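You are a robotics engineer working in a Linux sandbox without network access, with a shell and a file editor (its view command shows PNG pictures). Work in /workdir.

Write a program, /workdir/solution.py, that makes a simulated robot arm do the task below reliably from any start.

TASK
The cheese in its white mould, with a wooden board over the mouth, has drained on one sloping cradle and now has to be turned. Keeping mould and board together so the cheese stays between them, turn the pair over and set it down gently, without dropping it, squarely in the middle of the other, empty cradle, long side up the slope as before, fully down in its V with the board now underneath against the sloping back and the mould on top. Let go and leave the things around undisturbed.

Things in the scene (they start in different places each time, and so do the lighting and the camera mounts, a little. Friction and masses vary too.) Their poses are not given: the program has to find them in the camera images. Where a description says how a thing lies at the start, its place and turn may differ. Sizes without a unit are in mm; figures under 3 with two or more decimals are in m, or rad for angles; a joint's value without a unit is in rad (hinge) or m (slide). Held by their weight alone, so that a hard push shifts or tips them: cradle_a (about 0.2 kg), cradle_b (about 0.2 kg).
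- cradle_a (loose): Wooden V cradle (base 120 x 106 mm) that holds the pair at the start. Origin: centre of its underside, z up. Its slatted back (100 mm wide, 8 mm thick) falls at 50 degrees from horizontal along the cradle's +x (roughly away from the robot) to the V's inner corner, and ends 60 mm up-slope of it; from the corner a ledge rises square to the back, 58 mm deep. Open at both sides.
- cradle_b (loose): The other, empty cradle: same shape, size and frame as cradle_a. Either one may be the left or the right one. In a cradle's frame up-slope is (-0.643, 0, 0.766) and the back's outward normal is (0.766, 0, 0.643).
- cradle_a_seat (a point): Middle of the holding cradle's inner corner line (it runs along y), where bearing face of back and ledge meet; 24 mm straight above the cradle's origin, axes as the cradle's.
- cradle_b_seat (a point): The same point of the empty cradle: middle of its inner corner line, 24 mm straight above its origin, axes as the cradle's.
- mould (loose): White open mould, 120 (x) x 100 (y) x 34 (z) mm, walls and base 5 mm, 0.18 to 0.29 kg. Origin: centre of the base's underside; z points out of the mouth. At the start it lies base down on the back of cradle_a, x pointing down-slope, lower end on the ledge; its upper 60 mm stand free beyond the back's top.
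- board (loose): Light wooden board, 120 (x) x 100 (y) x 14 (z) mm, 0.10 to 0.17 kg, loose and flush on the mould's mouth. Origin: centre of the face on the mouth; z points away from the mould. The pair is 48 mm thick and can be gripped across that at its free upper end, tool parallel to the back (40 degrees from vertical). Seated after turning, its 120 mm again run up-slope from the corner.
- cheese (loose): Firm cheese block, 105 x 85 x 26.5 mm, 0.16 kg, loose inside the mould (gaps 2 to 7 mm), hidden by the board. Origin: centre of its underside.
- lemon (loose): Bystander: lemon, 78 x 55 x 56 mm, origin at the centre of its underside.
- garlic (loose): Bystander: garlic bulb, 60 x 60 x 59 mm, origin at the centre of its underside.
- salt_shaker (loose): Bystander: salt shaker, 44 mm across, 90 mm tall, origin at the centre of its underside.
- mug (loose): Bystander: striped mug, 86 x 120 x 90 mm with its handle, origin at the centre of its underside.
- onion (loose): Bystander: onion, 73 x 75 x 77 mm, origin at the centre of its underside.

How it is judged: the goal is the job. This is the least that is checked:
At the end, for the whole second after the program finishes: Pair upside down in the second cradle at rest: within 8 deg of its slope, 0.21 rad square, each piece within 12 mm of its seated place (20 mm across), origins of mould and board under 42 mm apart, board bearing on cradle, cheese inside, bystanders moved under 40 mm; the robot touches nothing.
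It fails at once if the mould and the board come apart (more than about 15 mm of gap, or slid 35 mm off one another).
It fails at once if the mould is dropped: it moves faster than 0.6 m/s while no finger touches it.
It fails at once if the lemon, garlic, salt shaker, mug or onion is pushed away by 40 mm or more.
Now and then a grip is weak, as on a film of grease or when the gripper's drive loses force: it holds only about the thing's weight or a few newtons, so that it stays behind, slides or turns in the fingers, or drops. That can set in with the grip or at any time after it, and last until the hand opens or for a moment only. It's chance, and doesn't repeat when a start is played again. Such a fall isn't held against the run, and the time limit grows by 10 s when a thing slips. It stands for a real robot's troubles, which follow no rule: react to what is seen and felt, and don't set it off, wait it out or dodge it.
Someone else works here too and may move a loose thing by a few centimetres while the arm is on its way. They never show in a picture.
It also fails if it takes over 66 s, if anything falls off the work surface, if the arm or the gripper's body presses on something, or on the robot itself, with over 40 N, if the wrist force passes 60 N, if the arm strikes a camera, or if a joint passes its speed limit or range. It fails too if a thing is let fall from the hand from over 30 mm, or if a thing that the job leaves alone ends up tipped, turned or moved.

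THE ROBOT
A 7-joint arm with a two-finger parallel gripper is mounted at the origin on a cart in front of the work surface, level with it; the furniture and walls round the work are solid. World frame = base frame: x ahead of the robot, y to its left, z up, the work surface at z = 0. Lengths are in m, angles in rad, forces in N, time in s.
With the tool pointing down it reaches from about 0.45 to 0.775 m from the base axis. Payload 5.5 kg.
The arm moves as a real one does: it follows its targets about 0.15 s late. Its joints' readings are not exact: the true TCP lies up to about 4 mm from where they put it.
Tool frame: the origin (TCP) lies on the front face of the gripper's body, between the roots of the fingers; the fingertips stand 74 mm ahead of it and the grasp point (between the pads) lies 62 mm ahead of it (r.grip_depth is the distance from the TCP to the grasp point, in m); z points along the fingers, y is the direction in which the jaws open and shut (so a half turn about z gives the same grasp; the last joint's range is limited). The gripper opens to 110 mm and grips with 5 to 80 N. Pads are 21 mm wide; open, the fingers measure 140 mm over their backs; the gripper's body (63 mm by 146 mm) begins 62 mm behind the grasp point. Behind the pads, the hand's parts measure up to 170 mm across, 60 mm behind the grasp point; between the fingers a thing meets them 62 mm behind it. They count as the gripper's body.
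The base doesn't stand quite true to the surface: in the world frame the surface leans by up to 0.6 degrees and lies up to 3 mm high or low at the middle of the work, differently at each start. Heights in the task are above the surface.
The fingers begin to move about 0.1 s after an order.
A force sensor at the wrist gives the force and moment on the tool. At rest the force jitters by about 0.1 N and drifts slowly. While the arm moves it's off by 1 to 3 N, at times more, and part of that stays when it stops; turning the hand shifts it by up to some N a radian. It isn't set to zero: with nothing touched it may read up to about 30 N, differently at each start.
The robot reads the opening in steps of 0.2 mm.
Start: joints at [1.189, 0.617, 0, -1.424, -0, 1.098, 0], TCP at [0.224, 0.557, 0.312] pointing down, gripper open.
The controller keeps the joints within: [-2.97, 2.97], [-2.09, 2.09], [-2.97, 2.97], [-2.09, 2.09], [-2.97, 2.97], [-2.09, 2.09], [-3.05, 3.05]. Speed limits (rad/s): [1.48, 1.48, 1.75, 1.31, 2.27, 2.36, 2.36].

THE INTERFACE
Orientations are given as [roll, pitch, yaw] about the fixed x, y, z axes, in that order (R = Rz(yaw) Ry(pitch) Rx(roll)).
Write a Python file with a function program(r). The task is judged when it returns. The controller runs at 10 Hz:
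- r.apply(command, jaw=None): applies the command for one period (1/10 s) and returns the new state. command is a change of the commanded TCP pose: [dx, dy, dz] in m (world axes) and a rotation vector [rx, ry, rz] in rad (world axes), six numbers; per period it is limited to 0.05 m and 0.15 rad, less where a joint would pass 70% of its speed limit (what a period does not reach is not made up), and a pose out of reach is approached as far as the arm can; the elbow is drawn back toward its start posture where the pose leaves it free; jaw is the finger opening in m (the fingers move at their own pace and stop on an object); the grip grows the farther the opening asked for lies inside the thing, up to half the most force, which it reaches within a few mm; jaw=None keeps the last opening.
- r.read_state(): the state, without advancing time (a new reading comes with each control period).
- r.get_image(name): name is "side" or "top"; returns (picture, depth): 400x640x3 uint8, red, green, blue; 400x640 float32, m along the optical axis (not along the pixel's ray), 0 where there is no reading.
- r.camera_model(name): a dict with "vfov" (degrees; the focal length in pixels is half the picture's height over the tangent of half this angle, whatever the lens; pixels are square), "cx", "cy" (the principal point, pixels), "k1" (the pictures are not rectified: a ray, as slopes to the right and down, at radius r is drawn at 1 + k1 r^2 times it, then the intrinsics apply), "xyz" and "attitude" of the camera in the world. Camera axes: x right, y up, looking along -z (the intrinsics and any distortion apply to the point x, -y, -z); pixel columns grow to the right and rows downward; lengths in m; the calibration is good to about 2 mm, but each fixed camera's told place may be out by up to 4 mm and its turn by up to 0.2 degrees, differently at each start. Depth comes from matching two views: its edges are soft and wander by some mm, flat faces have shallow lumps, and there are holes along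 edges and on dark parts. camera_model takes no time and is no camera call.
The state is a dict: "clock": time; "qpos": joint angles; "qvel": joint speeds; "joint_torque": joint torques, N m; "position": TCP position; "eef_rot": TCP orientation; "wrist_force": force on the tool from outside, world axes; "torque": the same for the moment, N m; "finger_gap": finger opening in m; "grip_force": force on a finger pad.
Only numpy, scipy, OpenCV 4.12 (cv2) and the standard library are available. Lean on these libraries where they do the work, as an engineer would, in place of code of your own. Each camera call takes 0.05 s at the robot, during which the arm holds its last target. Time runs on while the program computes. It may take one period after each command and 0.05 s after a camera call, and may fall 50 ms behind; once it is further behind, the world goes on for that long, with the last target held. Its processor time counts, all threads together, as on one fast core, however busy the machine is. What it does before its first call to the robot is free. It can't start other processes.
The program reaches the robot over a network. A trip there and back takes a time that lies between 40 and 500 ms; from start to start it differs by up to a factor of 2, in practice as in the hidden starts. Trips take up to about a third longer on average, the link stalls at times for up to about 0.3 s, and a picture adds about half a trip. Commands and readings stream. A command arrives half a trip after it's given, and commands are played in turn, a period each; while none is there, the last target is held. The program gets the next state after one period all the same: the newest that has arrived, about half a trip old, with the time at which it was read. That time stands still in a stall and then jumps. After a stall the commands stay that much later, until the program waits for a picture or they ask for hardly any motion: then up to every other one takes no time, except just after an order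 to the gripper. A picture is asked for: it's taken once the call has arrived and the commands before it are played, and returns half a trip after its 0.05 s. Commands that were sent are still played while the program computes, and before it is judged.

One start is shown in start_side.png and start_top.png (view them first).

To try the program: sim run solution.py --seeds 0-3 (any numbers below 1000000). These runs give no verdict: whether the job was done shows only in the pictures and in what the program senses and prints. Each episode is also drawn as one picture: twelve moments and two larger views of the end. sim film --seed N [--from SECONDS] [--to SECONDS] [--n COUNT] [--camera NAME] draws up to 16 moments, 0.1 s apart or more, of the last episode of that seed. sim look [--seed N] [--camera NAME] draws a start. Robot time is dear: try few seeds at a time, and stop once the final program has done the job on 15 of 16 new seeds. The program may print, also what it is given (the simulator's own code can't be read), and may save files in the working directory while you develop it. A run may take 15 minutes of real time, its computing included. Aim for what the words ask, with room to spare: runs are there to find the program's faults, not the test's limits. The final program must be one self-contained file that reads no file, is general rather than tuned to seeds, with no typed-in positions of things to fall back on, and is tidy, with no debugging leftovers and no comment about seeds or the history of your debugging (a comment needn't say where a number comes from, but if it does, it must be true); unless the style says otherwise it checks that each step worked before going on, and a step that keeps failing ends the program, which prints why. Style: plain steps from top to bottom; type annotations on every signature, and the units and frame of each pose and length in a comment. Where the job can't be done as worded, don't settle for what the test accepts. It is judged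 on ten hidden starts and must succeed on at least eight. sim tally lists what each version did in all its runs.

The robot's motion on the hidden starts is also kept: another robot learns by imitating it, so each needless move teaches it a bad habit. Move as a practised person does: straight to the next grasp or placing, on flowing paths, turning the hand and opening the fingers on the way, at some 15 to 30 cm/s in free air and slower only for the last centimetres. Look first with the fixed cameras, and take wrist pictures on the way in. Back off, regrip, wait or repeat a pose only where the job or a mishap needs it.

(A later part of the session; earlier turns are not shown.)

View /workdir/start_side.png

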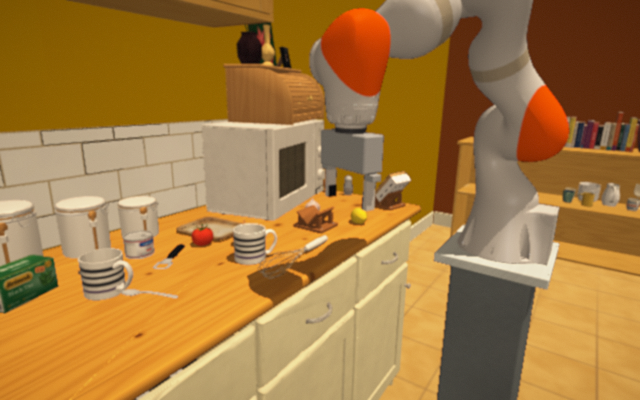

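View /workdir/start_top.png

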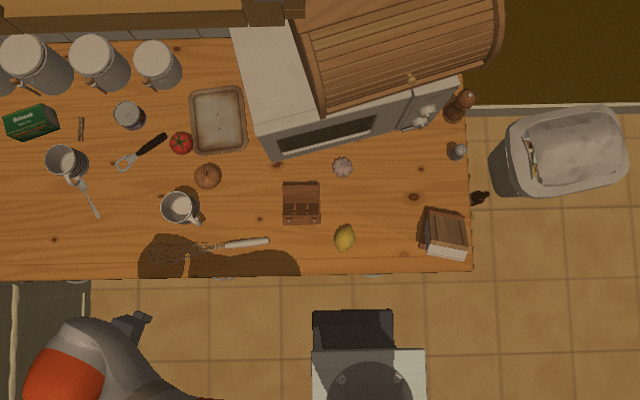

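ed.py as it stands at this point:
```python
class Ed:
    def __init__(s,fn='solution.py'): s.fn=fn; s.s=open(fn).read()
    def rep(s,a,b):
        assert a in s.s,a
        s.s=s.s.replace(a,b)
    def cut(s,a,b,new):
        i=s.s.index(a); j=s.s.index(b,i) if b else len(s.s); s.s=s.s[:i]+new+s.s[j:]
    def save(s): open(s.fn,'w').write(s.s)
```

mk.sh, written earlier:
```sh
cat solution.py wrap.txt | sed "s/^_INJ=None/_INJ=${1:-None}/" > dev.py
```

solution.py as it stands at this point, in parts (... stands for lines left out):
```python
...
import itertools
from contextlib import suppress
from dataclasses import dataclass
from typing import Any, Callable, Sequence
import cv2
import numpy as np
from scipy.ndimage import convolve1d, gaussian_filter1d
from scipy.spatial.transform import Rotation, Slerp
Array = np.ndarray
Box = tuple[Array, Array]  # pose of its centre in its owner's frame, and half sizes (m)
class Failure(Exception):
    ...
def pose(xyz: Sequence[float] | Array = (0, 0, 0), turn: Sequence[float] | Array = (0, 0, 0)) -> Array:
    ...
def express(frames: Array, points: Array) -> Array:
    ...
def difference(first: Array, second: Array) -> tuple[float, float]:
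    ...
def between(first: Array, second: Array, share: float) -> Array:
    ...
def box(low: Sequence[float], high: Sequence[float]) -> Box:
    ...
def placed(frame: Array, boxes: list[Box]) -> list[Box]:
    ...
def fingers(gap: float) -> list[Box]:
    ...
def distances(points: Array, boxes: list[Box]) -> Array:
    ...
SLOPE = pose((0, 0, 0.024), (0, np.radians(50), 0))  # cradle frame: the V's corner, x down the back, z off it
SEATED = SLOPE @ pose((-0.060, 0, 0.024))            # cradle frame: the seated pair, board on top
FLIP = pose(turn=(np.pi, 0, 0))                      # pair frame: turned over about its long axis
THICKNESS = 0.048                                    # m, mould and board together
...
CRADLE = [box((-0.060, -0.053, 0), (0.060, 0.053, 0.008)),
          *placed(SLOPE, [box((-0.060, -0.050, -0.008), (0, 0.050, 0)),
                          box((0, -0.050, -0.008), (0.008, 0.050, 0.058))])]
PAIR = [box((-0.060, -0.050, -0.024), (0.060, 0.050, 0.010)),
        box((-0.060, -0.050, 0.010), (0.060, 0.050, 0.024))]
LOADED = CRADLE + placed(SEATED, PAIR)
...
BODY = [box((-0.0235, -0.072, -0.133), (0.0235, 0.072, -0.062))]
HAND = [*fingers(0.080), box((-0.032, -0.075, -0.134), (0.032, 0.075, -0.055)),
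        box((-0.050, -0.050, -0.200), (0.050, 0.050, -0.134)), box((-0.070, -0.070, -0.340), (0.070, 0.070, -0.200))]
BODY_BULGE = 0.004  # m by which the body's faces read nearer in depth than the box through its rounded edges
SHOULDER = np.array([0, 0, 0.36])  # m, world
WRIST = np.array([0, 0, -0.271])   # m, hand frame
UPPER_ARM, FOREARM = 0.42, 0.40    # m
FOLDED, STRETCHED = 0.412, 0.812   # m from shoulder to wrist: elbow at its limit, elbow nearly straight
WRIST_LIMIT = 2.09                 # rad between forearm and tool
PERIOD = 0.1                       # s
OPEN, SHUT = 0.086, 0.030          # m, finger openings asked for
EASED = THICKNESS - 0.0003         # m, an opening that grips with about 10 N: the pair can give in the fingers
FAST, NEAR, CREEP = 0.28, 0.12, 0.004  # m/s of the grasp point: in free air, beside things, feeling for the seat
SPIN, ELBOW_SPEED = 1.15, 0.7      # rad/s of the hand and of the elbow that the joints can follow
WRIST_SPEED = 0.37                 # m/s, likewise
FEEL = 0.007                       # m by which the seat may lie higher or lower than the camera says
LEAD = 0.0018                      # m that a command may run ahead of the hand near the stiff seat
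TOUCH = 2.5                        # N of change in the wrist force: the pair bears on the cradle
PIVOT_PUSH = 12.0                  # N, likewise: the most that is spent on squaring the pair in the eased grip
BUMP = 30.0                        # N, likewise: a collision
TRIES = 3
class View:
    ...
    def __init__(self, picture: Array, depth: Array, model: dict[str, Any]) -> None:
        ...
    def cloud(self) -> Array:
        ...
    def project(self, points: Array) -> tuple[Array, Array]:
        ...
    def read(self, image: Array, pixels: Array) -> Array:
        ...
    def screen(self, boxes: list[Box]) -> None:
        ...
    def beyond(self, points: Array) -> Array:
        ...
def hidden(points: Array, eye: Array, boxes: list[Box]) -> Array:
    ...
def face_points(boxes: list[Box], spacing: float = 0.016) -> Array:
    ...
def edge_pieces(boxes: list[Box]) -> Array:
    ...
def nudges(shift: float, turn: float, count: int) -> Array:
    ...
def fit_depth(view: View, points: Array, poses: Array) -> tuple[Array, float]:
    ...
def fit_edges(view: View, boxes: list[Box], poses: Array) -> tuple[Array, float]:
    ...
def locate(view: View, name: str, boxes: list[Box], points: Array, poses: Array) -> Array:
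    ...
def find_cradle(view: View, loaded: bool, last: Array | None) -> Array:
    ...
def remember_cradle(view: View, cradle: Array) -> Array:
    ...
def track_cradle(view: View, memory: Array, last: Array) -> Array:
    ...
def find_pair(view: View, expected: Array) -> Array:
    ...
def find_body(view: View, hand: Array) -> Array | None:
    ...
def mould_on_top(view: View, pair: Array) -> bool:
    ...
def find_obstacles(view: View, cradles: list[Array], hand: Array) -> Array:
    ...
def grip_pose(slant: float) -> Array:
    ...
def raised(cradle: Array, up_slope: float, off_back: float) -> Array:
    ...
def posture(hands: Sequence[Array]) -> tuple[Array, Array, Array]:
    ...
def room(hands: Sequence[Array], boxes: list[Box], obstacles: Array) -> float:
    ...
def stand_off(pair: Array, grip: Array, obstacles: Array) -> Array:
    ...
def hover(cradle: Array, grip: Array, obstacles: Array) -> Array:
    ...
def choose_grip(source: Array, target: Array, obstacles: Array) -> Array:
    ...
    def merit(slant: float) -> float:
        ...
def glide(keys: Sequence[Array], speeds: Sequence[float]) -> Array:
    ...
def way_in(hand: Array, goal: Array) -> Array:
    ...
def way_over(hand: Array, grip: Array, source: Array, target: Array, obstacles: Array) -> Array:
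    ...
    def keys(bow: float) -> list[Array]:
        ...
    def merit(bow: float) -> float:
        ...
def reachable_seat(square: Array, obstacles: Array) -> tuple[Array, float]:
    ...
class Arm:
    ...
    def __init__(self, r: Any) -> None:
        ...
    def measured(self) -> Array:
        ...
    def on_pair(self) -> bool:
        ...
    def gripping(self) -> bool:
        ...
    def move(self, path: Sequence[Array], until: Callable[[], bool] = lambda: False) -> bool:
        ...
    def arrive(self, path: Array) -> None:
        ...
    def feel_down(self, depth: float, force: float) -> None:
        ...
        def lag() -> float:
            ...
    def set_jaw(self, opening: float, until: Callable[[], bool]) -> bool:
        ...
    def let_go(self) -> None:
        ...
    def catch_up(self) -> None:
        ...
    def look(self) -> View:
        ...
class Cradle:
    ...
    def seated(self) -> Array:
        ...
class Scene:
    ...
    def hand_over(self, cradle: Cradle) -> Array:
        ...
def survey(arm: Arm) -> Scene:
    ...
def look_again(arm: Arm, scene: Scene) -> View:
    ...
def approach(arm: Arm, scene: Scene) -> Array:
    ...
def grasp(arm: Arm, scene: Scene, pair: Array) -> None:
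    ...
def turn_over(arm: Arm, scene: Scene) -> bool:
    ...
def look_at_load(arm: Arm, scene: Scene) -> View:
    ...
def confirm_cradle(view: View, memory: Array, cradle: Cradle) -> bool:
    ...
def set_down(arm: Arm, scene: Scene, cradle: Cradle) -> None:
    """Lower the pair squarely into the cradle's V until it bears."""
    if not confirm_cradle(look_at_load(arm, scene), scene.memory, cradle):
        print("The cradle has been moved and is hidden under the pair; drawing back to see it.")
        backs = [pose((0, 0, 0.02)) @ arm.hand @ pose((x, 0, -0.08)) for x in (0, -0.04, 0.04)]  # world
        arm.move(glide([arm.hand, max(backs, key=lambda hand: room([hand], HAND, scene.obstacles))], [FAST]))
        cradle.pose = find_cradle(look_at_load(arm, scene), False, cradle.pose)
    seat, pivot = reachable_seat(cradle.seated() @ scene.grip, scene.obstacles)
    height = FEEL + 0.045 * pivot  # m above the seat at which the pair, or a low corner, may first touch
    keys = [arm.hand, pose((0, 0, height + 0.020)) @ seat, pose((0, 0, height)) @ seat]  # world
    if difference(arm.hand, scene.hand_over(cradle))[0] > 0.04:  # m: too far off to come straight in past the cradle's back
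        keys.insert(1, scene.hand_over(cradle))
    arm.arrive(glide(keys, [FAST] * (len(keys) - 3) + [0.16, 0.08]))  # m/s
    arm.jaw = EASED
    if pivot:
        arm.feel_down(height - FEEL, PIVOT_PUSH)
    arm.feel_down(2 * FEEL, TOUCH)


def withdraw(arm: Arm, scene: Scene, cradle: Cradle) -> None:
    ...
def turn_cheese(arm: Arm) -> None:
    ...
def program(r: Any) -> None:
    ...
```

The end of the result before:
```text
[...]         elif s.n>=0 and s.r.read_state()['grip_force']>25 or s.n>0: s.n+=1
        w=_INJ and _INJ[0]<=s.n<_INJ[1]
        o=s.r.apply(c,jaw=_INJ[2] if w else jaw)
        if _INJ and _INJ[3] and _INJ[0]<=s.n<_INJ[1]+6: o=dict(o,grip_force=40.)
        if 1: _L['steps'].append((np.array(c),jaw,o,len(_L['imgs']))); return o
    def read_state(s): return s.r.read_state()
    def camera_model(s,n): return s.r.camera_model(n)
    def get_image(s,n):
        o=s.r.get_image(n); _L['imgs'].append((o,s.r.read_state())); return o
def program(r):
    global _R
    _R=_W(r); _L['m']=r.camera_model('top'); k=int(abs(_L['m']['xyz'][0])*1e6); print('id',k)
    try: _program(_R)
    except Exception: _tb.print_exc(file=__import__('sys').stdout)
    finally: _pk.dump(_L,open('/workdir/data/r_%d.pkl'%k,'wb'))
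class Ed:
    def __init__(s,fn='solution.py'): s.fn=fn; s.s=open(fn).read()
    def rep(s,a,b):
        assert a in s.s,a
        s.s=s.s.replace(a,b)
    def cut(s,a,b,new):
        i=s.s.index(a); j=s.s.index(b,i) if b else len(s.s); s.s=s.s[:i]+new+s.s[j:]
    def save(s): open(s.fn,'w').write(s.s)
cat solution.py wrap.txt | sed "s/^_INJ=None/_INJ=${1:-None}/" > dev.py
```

```bash
cd /workdir; cat > clr.py <<'E'
from solution import *
import itertools
pts=np.vstack([edge_pieces(PAIR).reshape(-1,3),face_points(PAIR,0.01)])
cr=pose((0.58,0.15,0)); ob=np.zeros((0,3))
g0=grip_pose(np.radians(-48))
def clear(mode,dx,dy,piv,lift):
    old=pose((-dx,-dy,0))@cr
    hand=raised(old,*lift)@FLIP@g0
    g=g0@pose(turn=(0,piv,0))
    seat=cr@SEATED@FLIP@g
    over=raised(cr,*lift)@FLIP@g
    keys=[hand,pose((0,0,.027))@seat,pose((0,0,.007))@seat]; sp=[.16,.08]
    if mode and (difference(hand,over)[0]>0.005 or difference(hand,over)[1]>.08):
        keys.insert(1,pose((0,0,mode[0]))@over); sp.insert(0,mode[1])
    p=glide(keys,sp); p=np.array([between(a,b,s) for a,b in zip(p,p[1:]) for s in (0,.5)])
    d=[distances(express(h@np.linalg.inv(g),pts),placed(cr,CRADLE)).min() for h in p]
    return min(d)*1e3,len(p)//2
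for mode in (None,(0,.28),(0,.12),(.01,.12),(.01,.2)):
    print(mode)
    for lift in ((.07,.012),(.055,.03)):
      for piv in (0,.18,-.18):
        print('  ',lift,piv,['%.1f/%d'%clear(mode,dx,dy,piv,lift) for dx,dy in ((0,0),(.004,0),(.016,0),(.035,0),(.05,0),(.025,.025),(0,.035),(-.035,0))])
E
OMP_NUM_THREADS=1 python3 clr.py
```

```text
None
   (0.07, 0.012) 0 ['4.7/11', '4.7/11', '4.7/12', '0.3/13', '0.0/14', '2.6/13', '4.7/12', '4.7/10']
   (0.07, 0.012) 0.18 ['4.6/12', '4.7/12', '3.7/12', '0.0/13', '0.0/14', '0.6/13', '4.7/13', '4.7/10']
   (0.07, 0.012) -0.18 ['4.7/11', '4.7/11', '4.2/12', '0.3/13', '0.0/14', '1.0/13', '4.7/12', '4.7/10']
   (0.055, 0.03) 0 ['4.7/10', '4.7/10', '4.7/11', '4.7/12', '2.8/12', '4.6/12', '4.7/11', '4.6/11']
   (0.055, 0.03) 0.18 ['4.6/11', '4.7/11', '4.7/11', '4.7/12', '1.1/12', '4.7/12', '4.7/12', '4.6/11']
   (0.055, 0.03) -0.18 ['4.7/10', '4.7/10', '4.7/11', '4.7/12', '1.1/12', '4.6/12', '4.7/11', '4.6/11']
(0, 0.28)
   (0.07, 0.012) 0 ['4.7/11', '4.7/11', '4.7/12', '4.7/12', '4.7/13', '4.7/13', '4.7/12', '4.7/12']
   (0.07, 0.012) 0.18 ['4.7/13', '4.7/13', '4.7/14', '4.7/14', '4.7/15', '4.7/15', '4.7/14', '4.7/13']
   (0.07, 0.012) -0.18 ['4.7/13', '4.7/13', '4.7/13', '4.7/13', '4.7/13', '4.7/13', '4.7/13', '4.7/14']
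   (0.055, 0.03) 0 ['4.7/10', '4.7/10', '4.7/11', '4.6/12', '4.7/12', '4.7/12', '4.6/12', '4.6/12']
   (0.055, 0.03) 0.18 ['4.7/12', '4.7/12', '4.7/13', '4.7/13', '4.7/14', '4.7/14', '4.7/13', '4.7/12']
   (0.055, 0.03) -0.18 ['4.7/12', '4.7/12', '4.7/12', '4.7/12', '4.7/12', '4.7/12', '4.7/12', '4.7/13']
(0, 0.12)
   (0.07, 0.012) 0 ['4.7/11', '4.7/11', '4.7/12', '4.7/14', '4.7/15', '4.7/14', '4.7/14', '4.7/14']
   (0.07, 0.012) 0.18 ['4.7/13', '4.7/13', '4.7/14', '4.7/14', '4.7/15', '4.7/15', '4.7/14', '4.7/14']
   (0.07, 0.012) -0.18 ['4.7/13', '4.7/13', '4.7/13', '4.7/14', '4.7/15', '4.7/14', '4.7/14', '4.7/14']
   (0.055, 0.03) 0 ['4.7/10', '4.7/10', '4.6/12', '4.7/13', '4.7/14', '4.7/13', '4.7/13', '4.7/13']
   (0.055, 0.03) 0.18 ['4.7/12', '4.7/12', '4.7/13', '4.7/13', '4.7/14', '4.7/14', '4.7/13', '4.7/13']
   (0.055, 0.03) -0.18 ['4.7/12', '4.7/12', '4.7/12', '4.7/13', '4.7/14', '4.7/13', '4.7/13', '4.7/13']
(0.01, 0.12)
   (0.07, 0.012) 0 ['4.7/11', '4.7/11', '4.7/13', '4.7/15', '4.7/16', '4.7/15', '4.7/15', '4.7/15']
   (0.07, 0.012) 0.18 ['4.7/13', '4.7/14', '4.7/14', '4.7/15', '4.7/16', '4.7/15', '4.7/15', '4.7/15']
   (0.07, 0.012) -0.18 ['4.7/13', '4.7/13', '4.7/13', '4.7/15', '4.7/16', '4.7/15', '4.7/15', '4.7/15']
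   (0.055, 0.03) 0 ['4.7/10', '4.7/10', '4.7/12', '4.7/14', '4.7/15', '4.7/14', '4.7/14', '4.7/14']
   (0.055, 0.03) 0.18 ['4.7/13', '4.7/13', '4.7/13', '4.7/14', '4.7/15', '4.7/14', '4.7/14', '4.7/14']
   (0.055, 0.03) -0.18 ['4.7/13', '4.7/13', '4.7/12', '4.7/14', '4.7/15', '4.7/14', '4.7/14', '4.7/14']
(0.01, 0.2)
   (0.07, 0.012) 0 ['4.7/11', '4.7/11', '4.6/13', '4.7/13', '4.7/14', '4.7/13', '4.7/13', '4.7/13']
   (0.07, 0.012) 0.18 ['4.7/13', '4.7/14', '4.7/14', '4.7/15', '4.7/15', '4.7/15', '4.7/14', '4.7/13']
   (0.07, 0.012) -0.18 ['4.7/13', '4.7/13', '4.7/13', '4.7/13', '4.7/14', '4.7/13', '4.7/13', '4.7/15']
   (0.055, 0.03) 0 ['4.7/10', '4.7/10', '4.7/12', '4.7/13', '4.7/13', '4.7/13', '4.7/13', '4.7/13']
   (0.055, 0.03) 0.18 ['4.7/13', '4.7/13', '4.7/13', '4.7/14', '4.7/14', '4.7/14', '4.7/14', '4.7/13']
   (0.055, 0.03) -0.18 ['4.7/13', '4.7/13', '4.7/12', '4.7/13', '4.7/13', '4.7/13', '4.7/13', '4.7/14']
```

```bash
cd /workdir; python3 - <<'E'
from ed import Ed
e=Ed()
e.cut("    if difference(arm.hand, scene.hand_over(cradle))[0] > 0.04:","    arm.arrive(glide(keys, [FAST] *",
'''    over = scene.hand_over(cradle)  # world
    if difference(arm.hand, over)[0] > 0.010:  # m: too far off to come straight in past the top of the cradle's back
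        keys.insert(1, over)
''')
e.rep("[FAST] * (len(keys) - 3) + [0.16, 0.08]","[0.2] * (len(keys) - 3) + [0.16, 0.08]")
e.save()
E
awk 'length>120' solution.py
f(){ sh mk.sh "$1"; sim run dev.py --seeds $2 | grep -v -e 't0\.' -e printed -e drawn; }
f "(17,19,0.04796,True)" 18
```

```text
seed 18: ran (17.57 s, 0.72 s of it while the program computed)
  peaks (forces smoothed over 0.04 s; joint_speed as a share of its limit): {'wrist_N': 11.24, 'joint_speed': 0.5}; upsets: ['cradle_b was moved 35 mm at 10.2 s']
    id 404091
    t5.1 cradle with th [ 581.2 -180.9    0. ] yaw -3.0 d0.28 e1.98 cam [-1. -5.] 2.93
    t5.2 empty cradle [543.7 143.6   0. ] yaw 3.6 d0.31 e2.08 cam [-1. -5.] 2.93
    t5.2 mould and boar [ 560.6 -179.5   86. ] yaw -2.4 d0.27 e2.31 cam [-1. -5.] 2.93
    t11.3 mould and boar [489.2 132.7 145.4] yaw -4.2 d0.40 e2.93 cam [-2.2 -4.1] 2.88
    t11.5 empty cradle [573.  161.8   3. ] yaw 3.1 d0.39 e2.33 cam [-2.2 -4.1] 2.88
    t16.1 mould and boar [553.1 163.4  92.2] yaw 3.8 d0.28 e3.40 cam [-1.4 -3. ] 2.93
    Turned and seated, 1.9 mm and 1.1 degrees from true.
1 run
```

```bash
cd /workdir; f(){ sh mk.sh "$1"; sim run dev.py --seeds $2 | grep -v -e 't0\.' -e printed -e drawn; }
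f None 9; f None 2
```

```text
seed 9: ran (19.75 s, 0.78 s of it while the program computed)
  peaks (forces smoothed over 0.04 s; joint_speed as a share of its limit): {'wrist_N': 11.0, 'joint_speed': 0.52}; upsets: ['cradle_b was moved 22 mm at 11.4 s']
    id 427678
    t5.3 cradle with th [ 625.6 -128.8    1.5] yaw -9.1 d0.23 e2.03 cam [-4.7 -0.1] 2.72
    t5.4 empty cradle [493.4 125.2   1.5] yaw 16.5 d0.32 e2.43 cam [-4.7 -0.1] 2.72
    t5.5 mould and boar [ 606.1 -125.2   86.6] yaw -8.9 d0.26 e2.27 cam [-4.7 -0.1] 2.72
    t12.1 mould and boar [438.8 112.1 148.4] yaw 16.6 d0.47 e3.51 cam [-6.5 -2. ] 2.87
    t12.4 empty cradle [473.8 110.5   2.4] yaw 17.5 d0.59 e2.13 cam [-6.5 -2. ] 2.87
    t18.3 mould and boar [454.4 108.2  90.4] yaw 17.7 d0.25 e3.29 cam [-5.4 -0.7] 2.97
    Turned and seated, 2.9 mm and 0.4 degrees from true.
1 run
seed 2: ran (17.59 s, 0.65 s of it while the program computed)
  peaks (forces smoothed over 0.04 s; joint_speed as a share of its limit): {'wrist_N': 10.51, 'joint_speed': 0.56}; upsets: ['cradle_b was moved 19 mm at 9.2 s']
    id 428330
    t3.5 cradle with th [578.6 128.6   2.5] yaw -40.7 d0.34 e2.00 cam [-4.2 -2.7] 2.78
    t3.6 empty cradle [484.4 -51.1   2.5] yaw -17.7 d0.33 e1.92 cam [-4.2 -2.7] 2.78
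    t3.7 mould and boar [563.1 141.6  87.9] yaw -41.0 d0.35 e2.41 cam [-4.2 -2.7] 2.78
    t9.9 mould and boar [439.5 -81.4 149.9] yaw -17.8 d0.44 e3.17 cam [-3.  -2.6] 3.03
    t10.1 empty cradle [ 5.026e+02 -6.010e+01 -5.000e-01] yaw -17.9 d0.44 e1.95 cam [-3.  -2.6] 3.03
    t16.1 mould and boar [483.2 -56.6  85.8] yaw -17.5 d0.33 e3.21 cam [-5.  -3.4] 3.13
    Turned and seated, 3.7 mm and 0.6 degrees from true.
1 run
```

```bash
cd /workdir; python3 -m pyflakes solution.py 2>&1 | head -3; python3 - <<'E'
import ast,re
s=open('solution.py').read(); t=ast.parse(s)
names=[n.name for n in ast.walk(t) if isinstance(n,(ast.FunctionDef,ast.ClassDef))]+[x.id for n in t.body if isinstance(n,ast.Assign) for x in ast.walk(n.targets[0]) if isinstance(x,ast.Name)]
print([n for n in names if len(re.findall(r'\b'+n+r'\b',s))<2])
print([n.name for n in ast.walk(t) if isinstance(n,ast.FunctionDef) and (n.returns is None or any(a.annotation is None and a.arg!='self' for a in n.args.args))])
E
sim run solution.py --seeds 100-103
```

```text
['program']
[]
seed 100: ran (17.02 s, 0.68 s of it while the program computed)
  peaks (forces smoothed over 0.04 s; joint_speed as a share of its limit): {'wrist_N': 11.75, 'joint_speed': 0.51}
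  printed:
    Turned and seated, 3.1 mm and 0.3 degrees from true.
seed 101: ran (17.93 s, 0.5 s of it while the program computed)
  peaks (forces smoothed over 0.04 s; joint_speed as a share of its limit): {'wrist_N': 7.45, 'joint_speed': 0.51}
  printed:
    Turned and seated, 1.6 mm and 0.1 degrees from true.
seed 102: ran (19.07 s, 0.44 s of it while the program computed)
  peaks (forces smoothed over 0.04 s; joint_speed as a share of its limit): {'wrist_N': 6.74, 'joint_speed': 0.54}; upsets: ['cradle_b was moved 26 mm at 2.8 s']
  printed:
    Turned and seated, 1.9 mm and 0.5 degrees from true.
seed 103: ran (18.02 s, 0.57 s of it while the program computed)
  peaks (forces smoothed over 0.04 s; joint_speed as a share of its limit): {'wrist_N': 6.61, 'joint_speed': 0.55}; upsets: ['cradle_b was moved 18 mm at 2.8 s']
  printed:
    Turned and seated, 2.1 mm and 0.4 degrees from true.
seed 100 drawn, picture: /workdir/pics/film_62_100.png
seed 101 drawn, picture: /workdir/pics/film_62_101.png
seed 102 drawn, picture: /workdir/pics/film_62_102.png
seed 103 drawn, picture: /workdir/pics/film_62_103.png
4 run
```

View /workdir/pics/film_62_102.png

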